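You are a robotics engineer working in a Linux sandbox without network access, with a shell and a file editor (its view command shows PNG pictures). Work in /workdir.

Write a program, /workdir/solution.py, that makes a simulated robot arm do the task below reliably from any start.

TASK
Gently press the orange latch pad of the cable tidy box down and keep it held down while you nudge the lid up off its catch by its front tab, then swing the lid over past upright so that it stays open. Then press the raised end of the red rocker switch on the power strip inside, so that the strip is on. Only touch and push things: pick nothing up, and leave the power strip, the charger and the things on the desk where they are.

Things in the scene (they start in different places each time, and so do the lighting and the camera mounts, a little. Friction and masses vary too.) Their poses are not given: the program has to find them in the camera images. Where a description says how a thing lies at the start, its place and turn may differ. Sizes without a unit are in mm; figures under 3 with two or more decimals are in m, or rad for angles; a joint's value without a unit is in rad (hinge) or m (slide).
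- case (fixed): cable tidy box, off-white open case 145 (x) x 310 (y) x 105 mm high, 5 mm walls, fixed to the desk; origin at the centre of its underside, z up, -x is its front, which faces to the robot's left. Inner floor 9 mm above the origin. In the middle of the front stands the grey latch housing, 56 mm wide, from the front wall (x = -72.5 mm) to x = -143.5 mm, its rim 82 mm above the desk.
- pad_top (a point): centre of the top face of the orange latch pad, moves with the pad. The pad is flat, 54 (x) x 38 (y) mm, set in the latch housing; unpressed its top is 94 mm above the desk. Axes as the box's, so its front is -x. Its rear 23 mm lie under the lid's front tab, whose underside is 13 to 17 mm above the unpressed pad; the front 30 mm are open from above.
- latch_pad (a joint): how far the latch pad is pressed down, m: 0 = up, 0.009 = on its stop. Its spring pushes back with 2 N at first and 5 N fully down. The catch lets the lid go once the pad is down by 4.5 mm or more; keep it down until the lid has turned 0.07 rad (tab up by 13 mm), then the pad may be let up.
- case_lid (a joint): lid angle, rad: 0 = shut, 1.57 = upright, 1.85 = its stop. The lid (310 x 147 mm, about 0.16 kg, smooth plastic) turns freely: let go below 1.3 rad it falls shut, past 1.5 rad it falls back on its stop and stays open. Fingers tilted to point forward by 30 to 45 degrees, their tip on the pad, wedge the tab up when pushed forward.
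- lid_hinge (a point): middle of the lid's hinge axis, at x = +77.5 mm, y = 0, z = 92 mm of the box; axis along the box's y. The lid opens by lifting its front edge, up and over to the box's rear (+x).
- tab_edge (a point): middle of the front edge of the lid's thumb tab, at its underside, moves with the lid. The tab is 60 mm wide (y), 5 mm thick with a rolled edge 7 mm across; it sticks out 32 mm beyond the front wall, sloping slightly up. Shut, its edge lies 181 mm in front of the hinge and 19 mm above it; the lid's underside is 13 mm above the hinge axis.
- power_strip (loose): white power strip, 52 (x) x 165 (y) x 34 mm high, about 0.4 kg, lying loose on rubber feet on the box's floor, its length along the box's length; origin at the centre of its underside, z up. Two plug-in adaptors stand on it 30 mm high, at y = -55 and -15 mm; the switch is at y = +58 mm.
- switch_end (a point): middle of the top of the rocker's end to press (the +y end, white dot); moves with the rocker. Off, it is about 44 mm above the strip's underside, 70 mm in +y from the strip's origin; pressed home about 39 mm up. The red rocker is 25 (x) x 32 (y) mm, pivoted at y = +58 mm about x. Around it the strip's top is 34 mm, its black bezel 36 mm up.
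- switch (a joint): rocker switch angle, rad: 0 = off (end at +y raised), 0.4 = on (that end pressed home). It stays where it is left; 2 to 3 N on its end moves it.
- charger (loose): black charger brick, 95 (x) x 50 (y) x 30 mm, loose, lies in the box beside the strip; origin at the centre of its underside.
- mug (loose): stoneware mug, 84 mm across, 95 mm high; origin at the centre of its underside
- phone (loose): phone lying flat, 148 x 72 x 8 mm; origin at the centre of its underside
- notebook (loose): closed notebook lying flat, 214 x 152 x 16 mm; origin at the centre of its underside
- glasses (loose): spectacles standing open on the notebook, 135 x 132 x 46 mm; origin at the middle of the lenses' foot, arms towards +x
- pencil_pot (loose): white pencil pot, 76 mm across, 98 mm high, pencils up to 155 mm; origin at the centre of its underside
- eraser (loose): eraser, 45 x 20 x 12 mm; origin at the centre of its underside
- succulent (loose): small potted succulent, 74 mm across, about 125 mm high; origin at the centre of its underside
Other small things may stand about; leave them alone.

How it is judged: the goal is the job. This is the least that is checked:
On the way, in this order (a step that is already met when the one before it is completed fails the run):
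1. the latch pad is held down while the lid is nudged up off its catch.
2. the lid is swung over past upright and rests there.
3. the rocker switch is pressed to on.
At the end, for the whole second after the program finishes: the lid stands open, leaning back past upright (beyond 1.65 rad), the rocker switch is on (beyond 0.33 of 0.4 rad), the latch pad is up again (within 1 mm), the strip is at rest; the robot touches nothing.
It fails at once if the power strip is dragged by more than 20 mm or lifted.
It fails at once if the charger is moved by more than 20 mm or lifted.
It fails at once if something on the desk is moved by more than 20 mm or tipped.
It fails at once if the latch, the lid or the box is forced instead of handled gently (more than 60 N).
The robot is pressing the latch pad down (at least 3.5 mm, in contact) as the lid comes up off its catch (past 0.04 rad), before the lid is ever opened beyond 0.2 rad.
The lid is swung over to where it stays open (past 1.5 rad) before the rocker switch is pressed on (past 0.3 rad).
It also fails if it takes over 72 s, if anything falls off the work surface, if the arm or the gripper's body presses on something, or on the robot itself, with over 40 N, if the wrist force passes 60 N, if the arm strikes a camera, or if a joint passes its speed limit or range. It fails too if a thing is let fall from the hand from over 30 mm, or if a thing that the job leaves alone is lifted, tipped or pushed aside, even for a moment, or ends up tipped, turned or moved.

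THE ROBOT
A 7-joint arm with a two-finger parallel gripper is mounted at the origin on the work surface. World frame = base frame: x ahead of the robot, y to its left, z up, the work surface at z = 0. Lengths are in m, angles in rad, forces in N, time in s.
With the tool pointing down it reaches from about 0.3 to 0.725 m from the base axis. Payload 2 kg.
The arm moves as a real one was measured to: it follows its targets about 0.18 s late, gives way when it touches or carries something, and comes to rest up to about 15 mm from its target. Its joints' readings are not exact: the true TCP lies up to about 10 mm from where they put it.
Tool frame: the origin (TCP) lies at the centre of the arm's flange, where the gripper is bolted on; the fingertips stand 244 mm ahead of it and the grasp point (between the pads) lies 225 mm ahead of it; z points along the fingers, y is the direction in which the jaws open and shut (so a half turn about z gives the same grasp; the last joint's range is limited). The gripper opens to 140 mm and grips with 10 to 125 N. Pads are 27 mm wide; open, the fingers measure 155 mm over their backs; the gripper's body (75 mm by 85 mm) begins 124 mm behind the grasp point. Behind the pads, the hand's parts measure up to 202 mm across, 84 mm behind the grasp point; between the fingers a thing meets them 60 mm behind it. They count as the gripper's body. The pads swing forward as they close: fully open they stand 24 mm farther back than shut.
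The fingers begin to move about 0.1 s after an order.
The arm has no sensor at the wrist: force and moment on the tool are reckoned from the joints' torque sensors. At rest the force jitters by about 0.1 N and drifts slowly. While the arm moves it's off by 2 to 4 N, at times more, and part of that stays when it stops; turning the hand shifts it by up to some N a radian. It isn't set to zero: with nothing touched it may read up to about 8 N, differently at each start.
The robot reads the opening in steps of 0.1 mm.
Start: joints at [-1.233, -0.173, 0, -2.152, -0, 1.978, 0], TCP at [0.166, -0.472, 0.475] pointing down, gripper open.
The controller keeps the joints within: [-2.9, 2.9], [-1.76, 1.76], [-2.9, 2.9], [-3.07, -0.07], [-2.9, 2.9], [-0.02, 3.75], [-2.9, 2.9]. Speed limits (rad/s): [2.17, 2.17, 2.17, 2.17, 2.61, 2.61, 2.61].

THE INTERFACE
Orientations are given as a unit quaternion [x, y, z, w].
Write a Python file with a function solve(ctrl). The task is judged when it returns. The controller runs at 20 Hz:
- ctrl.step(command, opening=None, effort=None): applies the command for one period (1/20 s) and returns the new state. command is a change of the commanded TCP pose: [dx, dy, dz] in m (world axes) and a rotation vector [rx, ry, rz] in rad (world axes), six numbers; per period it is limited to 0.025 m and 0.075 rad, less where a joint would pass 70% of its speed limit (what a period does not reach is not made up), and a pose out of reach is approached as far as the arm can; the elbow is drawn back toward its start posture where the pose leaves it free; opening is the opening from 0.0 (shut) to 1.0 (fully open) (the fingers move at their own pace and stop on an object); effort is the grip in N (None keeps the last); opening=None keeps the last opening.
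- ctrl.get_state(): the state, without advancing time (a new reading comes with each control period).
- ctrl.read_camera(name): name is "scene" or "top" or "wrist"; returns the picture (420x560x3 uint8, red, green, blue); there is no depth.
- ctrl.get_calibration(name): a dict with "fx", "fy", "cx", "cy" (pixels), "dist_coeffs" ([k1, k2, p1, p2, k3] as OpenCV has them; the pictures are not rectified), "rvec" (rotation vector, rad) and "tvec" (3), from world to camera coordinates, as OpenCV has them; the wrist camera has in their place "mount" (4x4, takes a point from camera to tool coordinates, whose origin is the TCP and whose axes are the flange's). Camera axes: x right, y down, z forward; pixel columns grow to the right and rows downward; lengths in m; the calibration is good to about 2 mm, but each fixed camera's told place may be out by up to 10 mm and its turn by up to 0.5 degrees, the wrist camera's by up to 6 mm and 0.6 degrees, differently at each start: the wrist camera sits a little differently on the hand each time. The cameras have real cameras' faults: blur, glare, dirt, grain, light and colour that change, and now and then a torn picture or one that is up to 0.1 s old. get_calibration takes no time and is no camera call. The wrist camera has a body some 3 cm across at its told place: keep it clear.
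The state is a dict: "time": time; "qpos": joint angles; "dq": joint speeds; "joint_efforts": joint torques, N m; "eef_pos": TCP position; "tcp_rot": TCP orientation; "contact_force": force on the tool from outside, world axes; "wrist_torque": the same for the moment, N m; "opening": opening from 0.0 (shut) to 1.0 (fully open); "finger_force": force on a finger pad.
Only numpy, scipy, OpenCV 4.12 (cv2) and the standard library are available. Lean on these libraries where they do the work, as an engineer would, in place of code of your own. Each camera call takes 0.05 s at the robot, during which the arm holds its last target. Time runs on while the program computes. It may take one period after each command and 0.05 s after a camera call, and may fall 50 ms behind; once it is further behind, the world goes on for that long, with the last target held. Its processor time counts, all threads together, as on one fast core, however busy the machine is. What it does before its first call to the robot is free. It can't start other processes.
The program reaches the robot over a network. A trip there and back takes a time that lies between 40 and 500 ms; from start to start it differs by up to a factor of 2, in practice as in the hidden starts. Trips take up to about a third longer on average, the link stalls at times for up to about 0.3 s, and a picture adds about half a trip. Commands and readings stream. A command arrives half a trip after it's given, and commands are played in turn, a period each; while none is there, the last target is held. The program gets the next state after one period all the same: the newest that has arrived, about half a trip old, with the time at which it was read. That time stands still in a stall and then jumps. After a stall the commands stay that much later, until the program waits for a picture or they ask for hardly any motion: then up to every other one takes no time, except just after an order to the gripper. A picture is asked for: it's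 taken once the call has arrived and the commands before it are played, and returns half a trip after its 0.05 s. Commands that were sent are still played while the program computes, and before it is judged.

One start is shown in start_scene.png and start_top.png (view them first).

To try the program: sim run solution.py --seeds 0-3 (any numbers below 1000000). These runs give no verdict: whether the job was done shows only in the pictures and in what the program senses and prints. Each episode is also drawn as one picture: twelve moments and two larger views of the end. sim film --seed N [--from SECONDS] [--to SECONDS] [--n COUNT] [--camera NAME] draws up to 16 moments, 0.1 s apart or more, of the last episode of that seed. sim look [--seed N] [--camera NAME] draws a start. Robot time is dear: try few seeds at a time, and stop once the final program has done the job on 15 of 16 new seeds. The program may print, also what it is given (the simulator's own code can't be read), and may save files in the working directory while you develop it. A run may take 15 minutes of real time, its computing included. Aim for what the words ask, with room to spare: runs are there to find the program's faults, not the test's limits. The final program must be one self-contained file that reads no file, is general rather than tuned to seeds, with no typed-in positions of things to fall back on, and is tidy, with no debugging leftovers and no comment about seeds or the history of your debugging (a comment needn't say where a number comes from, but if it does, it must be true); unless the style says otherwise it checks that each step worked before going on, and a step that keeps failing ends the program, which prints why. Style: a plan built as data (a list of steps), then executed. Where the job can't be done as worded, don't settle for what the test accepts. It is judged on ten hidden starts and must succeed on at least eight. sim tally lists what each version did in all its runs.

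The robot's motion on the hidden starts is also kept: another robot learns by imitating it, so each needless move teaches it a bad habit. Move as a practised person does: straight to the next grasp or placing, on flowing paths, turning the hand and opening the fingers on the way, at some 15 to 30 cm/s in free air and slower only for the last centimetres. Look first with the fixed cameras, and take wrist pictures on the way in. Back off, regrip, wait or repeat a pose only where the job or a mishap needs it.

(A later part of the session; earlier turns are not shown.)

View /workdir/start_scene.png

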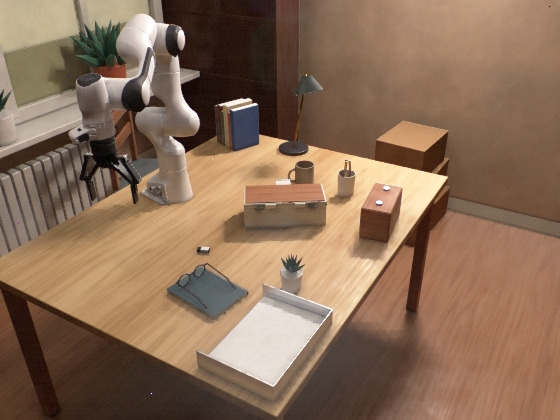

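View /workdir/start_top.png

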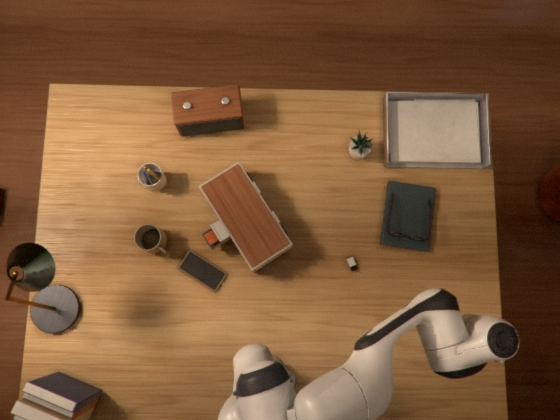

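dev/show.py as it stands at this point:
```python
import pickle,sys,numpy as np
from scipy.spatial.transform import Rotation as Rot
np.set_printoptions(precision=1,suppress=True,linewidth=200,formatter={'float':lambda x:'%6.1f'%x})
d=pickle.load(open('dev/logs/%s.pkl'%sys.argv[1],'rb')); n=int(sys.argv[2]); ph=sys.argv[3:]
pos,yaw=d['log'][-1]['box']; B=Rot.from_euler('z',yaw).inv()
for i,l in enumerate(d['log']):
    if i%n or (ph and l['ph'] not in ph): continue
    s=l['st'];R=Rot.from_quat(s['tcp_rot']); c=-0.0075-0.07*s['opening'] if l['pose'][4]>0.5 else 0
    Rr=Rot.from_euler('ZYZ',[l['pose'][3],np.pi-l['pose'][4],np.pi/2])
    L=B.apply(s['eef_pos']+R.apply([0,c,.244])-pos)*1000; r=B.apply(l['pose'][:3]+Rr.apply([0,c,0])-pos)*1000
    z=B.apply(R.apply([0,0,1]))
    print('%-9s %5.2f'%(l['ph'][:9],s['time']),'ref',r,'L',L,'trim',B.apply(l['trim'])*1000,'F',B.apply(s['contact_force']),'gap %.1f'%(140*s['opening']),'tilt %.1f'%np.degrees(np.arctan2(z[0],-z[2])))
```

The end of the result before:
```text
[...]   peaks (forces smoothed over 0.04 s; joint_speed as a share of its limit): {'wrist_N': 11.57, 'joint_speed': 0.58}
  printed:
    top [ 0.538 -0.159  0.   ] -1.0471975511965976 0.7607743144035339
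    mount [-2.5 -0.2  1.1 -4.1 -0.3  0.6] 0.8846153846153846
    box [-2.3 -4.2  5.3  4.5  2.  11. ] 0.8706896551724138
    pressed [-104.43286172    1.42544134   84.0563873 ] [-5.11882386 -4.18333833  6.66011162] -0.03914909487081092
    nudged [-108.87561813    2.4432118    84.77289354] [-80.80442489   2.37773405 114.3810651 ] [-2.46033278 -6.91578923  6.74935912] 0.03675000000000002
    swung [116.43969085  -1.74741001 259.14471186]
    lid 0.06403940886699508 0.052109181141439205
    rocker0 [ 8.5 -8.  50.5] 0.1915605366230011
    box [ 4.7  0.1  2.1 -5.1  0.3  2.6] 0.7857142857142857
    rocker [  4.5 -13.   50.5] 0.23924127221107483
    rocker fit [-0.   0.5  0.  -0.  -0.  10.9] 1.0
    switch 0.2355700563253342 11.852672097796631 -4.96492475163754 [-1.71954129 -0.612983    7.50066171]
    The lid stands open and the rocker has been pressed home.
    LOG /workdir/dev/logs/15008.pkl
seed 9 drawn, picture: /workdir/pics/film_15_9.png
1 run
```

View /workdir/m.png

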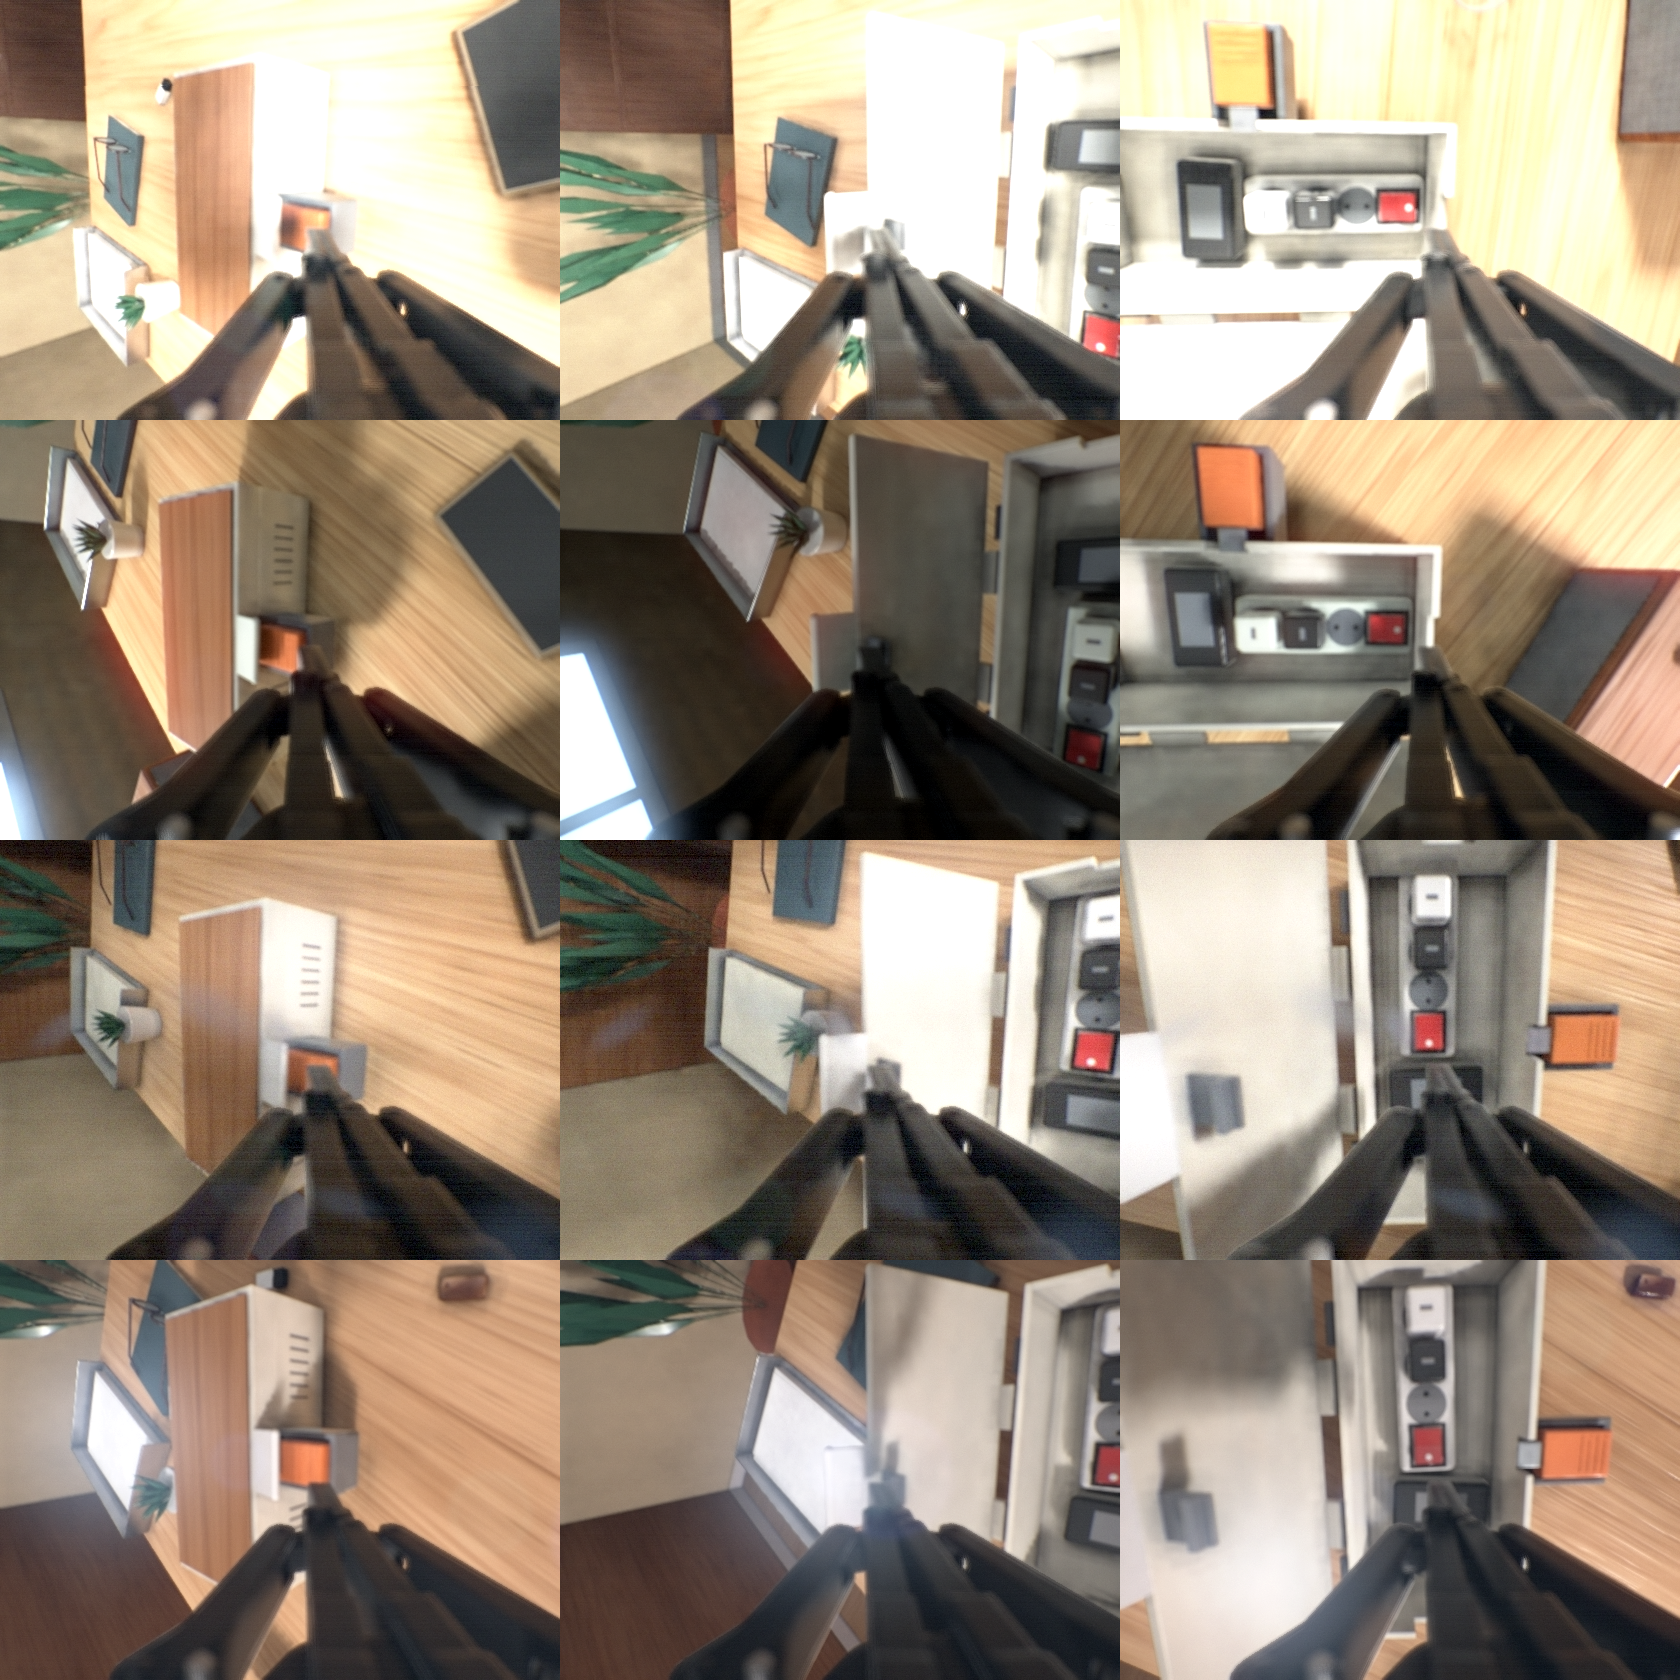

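```bash
cd /workdir; cp dev/logs/* dev/keep/; python3 dev/show.py 52336 2 press_rocker;python3 dev/show.py 31049 2 press_rocker; sim film --seed 6 --from 16.9 --to 19.2 --n 4 --camera wrist
```

View /workdir/pics/part_7_6.png

```text
press_roc 15.00 ref [   9.8   12.9  137.6] L [  11.5    8.0  137.2] trim [  -0.3    0.1    1.8] F [  -3.8   -4.4    1.4] gap 0.0 tilt 1.1
press_roc 15.09 ref [  10.6   11.5  132.2] L [  11.5    8.1  137.2] trim [  -0.8    1.7    1.9] F [  -3.6   -4.3    1.4] gap -0.0 tilt 1.0
press_roc 15.20 ref [  11.6    9.7  122.8] L [  11.5    8.1  137.1] trim [  -1.2    2.8    2.1] F [  -3.7   -4.0    1.7] gap -0.0 tilt 1.0
press_roc 15.28 ref [  12.1    8.8  114.2] L [  11.3    8.3  137.1] trim [  -1.5    3.4    1.7] F [  -3.6   -4.3    0.9] gap 0.0 tilt 1.0
press_roc 15.40 ref [  12.3    8.3  106.7] L [  11.4    9.4  136.3] trim [  -1.5    3.7    0.9] F [  -4.0   -3.5    1.3] gap -0.0 tilt 0.9
press_roc 15.50 ref [  12.5    8.1   99.9] L [  12.1   10.8  132.1] trim [  -1.6    3.3    0.7] F [  -3.4   -5.1    2.3] gap -0.0 tilt 0.9
press_roc 15.59 ref [  12.5    7.9   93.8] L [  12.8   11.5  124.8] trim [  -1.8    2.5    0.8] F [  -3.6   -4.5    0.5] gap 0.0 tilt 0.9
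press_roc 15.69 ref [  12.6    7.8   88.1] L [  13.3   11.6  115.0] trim [  -2.1    1.7    0.9] F [  -3.2   -2.7    0.6] gap 0.0 tilt 0.9
press_roc 15.80 ref [  12.6    7.8   82.9] L [  13.4   11.4  105.0] trim [  -2.2    1.0    1.0] F [  -3.0   -3.7   -0.1] gap -0.0 tilt 0.8
press_roc 15.90 ref [  12.6    7.8   78.1] L [  13.2   10.9   97.6] trim [  -2.3    0.4    1.0] F [  -3.7   -3.7   -0.5] gap 0.0 tilt 0.8
press_roc 16.00 ref [  12.6    7.7   73.7] L [  12.8   10.3   92.1] trim [  -2.3    0.1    1.1] F [  -2.2   -3.6    0.2] gap 0.0 tilt 0.7
press_roc 16.09 ref [  12.6    7.7   69.5] L [  12.5    9.8   88.0] trim [  -2.1   -0.1    1.1] F [  -4.9   -5.4    1.2] gap 0.0 tilt 0.7
press_roc 16.20 ref [  12.6    7.7   65.5] L [  12.1    9.1   83.7] trim [  -1.9   -0.2    1.0] F [  -2.8   -4.2    0.3] gap 0.0 tilt 0.6
press_roc 16.29 ref [  12.7    7.7   61.9] L [  11.9    8.7   80.0] trim [  -1.7   -0.2    1.0] F [  -2.8   -4.9    0.3] gap 0.0 tilt 0.6
press_roc 16.40 ref [  12.7    7.7   58.4] L [  11.7    8.3   75.5] trim [  -1.5   -0.1    0.9] F [  -3.3   -3.9    0.2] gap 0.0 tilt 0.5
press_roc 16.50 ref [  12.7    7.7   55.1] L [  11.7    8.1   71.5] trim [  -1.3   -0.1    0.9] F [  -3.9   -3.3   -0.5] gap -0.0 tilt 0.5
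press_roc 16.59 ref [  12.7    7.7   52.0] L [  11.7    8.1   67.9] trim [  -1.1   -0.1    0.8] F [  -4.9   -3.6   -0.1] gap 0.0 tilt 0.4
press_roc 16.70 ref [  12.7    7.7   51.3] L [  11.7    8.2   63.9] trim [  -0.9   -0.1    0.7] F [  -2.8   -3.4    0.8] gap 0.0 tilt 0.4
press_roc 16.80 ref [  12.7    7.7   50.1] L [  11.8    8.3   60.5] trim [  -0.9   -0.1    0.7] F [  -2.5   -5.8    1.2] gap 0.0 tilt 0.4
press_roc 16.89 ref [  12.7    7.7   47.5] L [  11.8    8.4   57.6] trim [  -0.9   -0.1    0.7] F [  -3.7   -3.6   -0.1] gap 0.0 tilt 0.3
press_roc 16.98 ref [  12.7    7.7   45.0] L [  11.8    8.4   55.6] trim [  -0.9   -0.1    0.7] F [  -4.6   -4.0   -0.0] gap 0.0 tilt 0.3
press_roc 17.05 ref [  12.7    7.7   42.6] L [  11.7    8.5   54.7] trim [  -0.9   -0.1    0.7] F [  -3.4   -3.5    0.5] gap 0.0 tilt 0.2
press_roc 17.05 ref [  12.7    7.7   40.4] L [  11.7    8.5   54.7] trim [  -0.9   -0.1    0.7] F [  -3.4   -3.5    0.5] gap 0.0 tilt 0.2
press_roc 17.30 ref [  12.7    7.7   38.0] L [  11.4    8.7   51.0] trim [  -0.9   -0.1    0.7] F [  -4.9   -5.3   -0.3] gap -0.0 tilt 0.2
press_roc 17.39 ref [  12.7    7.7   35.5] L [  11.3    8.8   50.0] trim [  -0.9   -0.1    0.7] F [  -4.5   -3.9    2.8] gap -0.0 tilt 0.1
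press_roc 17.49 ref [  12.7    7.7   34.6] L [  11.3    8.8   49.9] trim [  -0.9   -0.1    0.7] F [  -4.2   -3.9    2.8] gap -0.0 tilt 0.1
press_roc 17.59 ref [  12.7    7.7   33.6] L [  11.3    9.0   49.6] trim [  -0.9   -0.1    0.7] F [  -4.2   -4.7    2.2] gap -0.0 tilt 0.1
press_roc 17.69 ref [  12.7    7.7   31.3] L [  11.3    9.4   48.7] trim [  -0.9   -0.1    0.7] F [  -3.7   -4.7    2.6] gap -0.0 tilt 0.1
press_roc 17.80 ref [  12.7    7.7   29.6] L [  11.2   10.2   47.2] trim [  -0.9   -0.1    0.7] F [  -2.8   -4.1    3.1] gap -0.0 tilt 0.1
press_roc 17.90 ref [  12.7    7.7   28.3] L [  11.2   10.8   45.6] trim [  -0.9   -0.1    0.7] F [  -3.6   -3.7    4.5] gap -0.0 tilt 0.1
press_roc 18.00 ref [  12.7    7.7   27.0] L [  11.2   11.1   44.5] trim [  -0.9   -0.1    0.7] F [  -3.9   -5.3    2.8] gap -0.0 tilt 0.0
press_roc 18.10 ref [  12.7    7.7   26.0] L [  11.2   11.2   44.3] trim [  -0.9   -0.1    0.7] F [  -4.1   -5.9    6.5] gap -0.0 tilt 0.0
press_roc 18.19 ref [  12.7    7.7   26.3] L [  11.2   11.2   44.2] trim [  -0.9   -0.1    0.7] F [  -4.7   -6.2    6.9] gap -0.0 tilt -0.0
press_roc 18.29 ref [  12.7    7.7   26.1] L [  11.2   11.2   44.2] trim [  -0.9   -0.1    0.7] F [  -4.4   -6.2    7.7] gap -0.0 tilt -0.1
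press_roc 18.39 ref [  12.7    7.7   25.9] L [  11.2   11.2   44.2] trim [  -0.9   -0.1    0.7] F [  -4.3   -6.3    8.5] gap -0.0 tilt -0.1
press_roc 15.97 ref [  -0.1  136.6  140.6] L [   5.8  142.0  140.3] trim [  -0.4    2.9    0.1] F [   1.2   -1.5   -1.6] gap 0.0 tilt 0.5
press_roc 16.06 ref [   0.4  135.7  134.9] L [   5.6  142.0  140.0] trim [  -3.3   -2.0    0.9] F [   1.8   -2.2   -1.0] gap 0.0 tilt 0.5
press_roc 16.17 ref [   1.0  134.4  125.0] L [   5.6  142.0  139.9] trim [  -4.7   -3.9    1.4] F [   2.2   -1.9   -0.7] gap 0.0 tilt 0.5
press_roc 16.26 ref [   1.4  133.7  116.1] L [   5.4  141.7  139.4] trim [  -5.7   -5.0    1.4] F [   1.5   -1.4   -0.5] gap 0.0 tilt 0.5
press_roc 16.37 ref [   1.6  133.4  108.3] L [   4.4  139.9  136.3] trim [  -6.3   -5.6    1.1] F [   3.3   -1.3    0.2] gap 0.0 tilt 0.5
press_roc 16.45 ref [   1.7  133.2  101.2] L [   3.5  137.6  131.2] trim [  -6.2   -5.4    0.9] F [   2.2    1.0   -0.6] gap 0.0 tilt 0.5
press_roc 16.57 ref [   1.7  133.0   94.9] L [   2.1  134.1  121.2] trim [  -5.9   -4.9    0.9] F [   2.6   -1.3   -1.8] gap 0.0 tilt 0.4
press_roc 16.67 ref [   1.7  133.0   89.0] L [   0.7  131.1  113.1] trim [  -5.4   -3.9    0.8] F [   1.7   -2.0   -0.3] gap 0.0 tilt 0.4
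press_roc 16.77 ref [   1.8  132.9   83.7] L [  -0.5  128.9  106.5] trim [  -4.6   -2.6    0.8] F [   2.9   -0.3   -1.8] gap 0.0 tilt 0.3
press_roc 16.87 ref [   1.8  132.9   78.8] L [  -1.3  127.7  101.1] trim [  -3.8   -1.3    0.8] F [   1.8    1.1   -1.3] gap 0.0 tilt 0.3
press_roc 16.97 ref [   1.8  132.9   74.2] L [  -1.5  127.5   96.1] trim [  -3.1   -0.1    0.7] F [   2.5   -1.7   -0.4] gap 0.0 tilt 0.3
press_roc 17.07 ref [   1.8  132.9   69.9] L [  -1.3  128.0   90.9] trim [  -2.5    0.8    0.7] F [   2.0   -0.1   -0.9] gap 0.0 tilt 0.3
press_roc 17.16 ref [   1.8  132.9   65.9] L [  -0.9  128.8   86.1] trim [  -2.2    1.3    0.7] F [   1.7   -0.1    0.5] gap 0.0 tilt 0.3
press_roc 17.25 ref [   1.8  132.9   62.1] L [  -0.4  129.5   81.3] trim [  -1.9    1.6    0.6] F [   2.4   -0.8   -0.5] gap 0.0 tilt 0.3
press_roc 17.37 ref [   1.8  132.9   58.5] L [   0.1  130.3   75.4] trim [  -1.8    1.7    0.6] F [   2.9    1.1   -1.5] gap 0.0 tilt 0.3
press_roc 17.46 ref [   1.8  132.9   55.2] L [   0.4  130.8   71.3] trim [  -1.7    1.8    0.6] F [   2.0    0.3    0.4] gap 0.0 tilt 0.3
press_roc 17.57 ref [   1.8  132.9   52.0] L [   0.7  131.4   67.1] trim [  -1.6    1.9    0.6] F [   1.8   -0.5   -0.8] gap 0.0 tilt 0.3
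press_roc 17.67 ref [   1.8  132.9   51.4] L [   0.9  131.9   63.5] trim [  -1.6    1.9    0.5] F [   1.7   -0.5   -1.3] gap 0.0 tilt 0.2
press_roc 17.76 ref [   1.8  132.9   49.7] L [   1.0  132.3   60.5] trim [  -1.6    1.9    0.5] F [   0.9    0.2   -0.7] gap 0.0 tilt 0.2
press_roc 17.87 ref [   1.8  132.9   47.0] L [   1.2  132.8   57.1] trim [  -1.6    1.9    0.5] F [   2.5    0.5   -0.3] gap 0.0 tilt 0.2
press_roc 17.97 ref [   1.8  132.9   44.9] L [   1.2  133.1   54.7] trim [  -1.6    1.9    0.5] F [   1.4   -1.0    0.5] gap -0.0 tilt 0.2
press_roc 18.06 ref [   1.8  132.9   43.1] L [   1.2  133.3   54.5] trim [  -1.6    1.9    0.5] F [   1.6   -1.9    0.4] gap 0.0 tilt 0.2
press_roc 18.17 ref [   1.8  132.9   41.6] L [   1.2  133.4   54.3] trim [  -1.6    1.9    0.5] F [   1.9   -2.2    1.6] gap 0.0 tilt 0.1
press_roc 18.27 ref [   1.8  132.9   40.3] L [   1.2  133.7   53.7] trim [  -1.6    1.9    0.5] F [   2.7   -1.9    1.6] gap 0.0 tilt 0.1
press_roc 18.37 ref [   1.8  132.9   38.8] L [   1.2  134.3   52.5] trim [  -1.6    1.9    0.5] F [   1.8   -1.7    2.5] gap 0.0 tilt 0.1
press_roc 18.47 ref [   1.8  132.9   37.4] L [   1.2  134.9   51.3] trim [  -1.6    1.9    0.5] F [   1.9   -2.3    2.6] gap 0.0 tilt 0.1
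press_roc 18.57 ref [   1.8  132.9   36.2] L [   1.2  135.2   50.4] trim [  -1.6    1.9    0.5] F [   2.0   -1.9    2.2] gap 0.0 tilt 0.1
press_roc 18.67 ref [   1.8  132.9   34.5] L [   1.2  135.5   49.5] trim [  -1.6    1.9    0.5] F [   2.6   -1.6    5.5] gap 0.0 tilt 0.1
press_roc 18.77 ref [   1.8  132.9   34.4] L [   1.2  135.5   49.5] trim [  -1.6    1.9    0.5] F [   2.4   -1.8    5.0] gap 0.0 tilt 0.1
press_roc 18.86 ref [   1.8  132.9   34.4] L [   1.2  135.5   49.5] trim [  -1.6    1.9    0.5] F [   2.7   -2.4    5.7] gap 0.0 tilt 0.0
press_roc 18.97 ref [   1.8  132.9   33.7] L [   1.1  135.5   49.5] trim [  -1.6    1.9    0.5] F [   3.2   -2.6    6.0] gap 0.0 tilt 0.0
press_roc 19.05 ref [   1.8  132.9   33.2] L [   1.1  135.5   49.5] trim [  -1.6    1.9    0.5] F [   3.1   -2.6    5.8] gap 0.0 tilt -0.0
press_roc 19.17 ref [   1.8  132.9   32.7] L [   1.1  135.5   49.5] trim [  -1.6    1.9    0.5] F [   3.3   -3.1    6.3] gap 0.0 tilt -0.0
press_roc 19.27 ref [   1.8  132.9   32.3] L [   1.2  135.5   49.4] trim [  -1.6    1.9    0.5] F [   3.3   -3.2    6.7] gap 0.0 tilt -0.1
press_roc 19.37 ref [   1.8  132.9   32.2] L [   1.1  135.5   49.4] trim [  -1.6    1.9    0.5] F [   3.5   -2.7    6.8] gap 0.0 tilt -0.1
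picture: /workdir/pics/part_7_6.png
```

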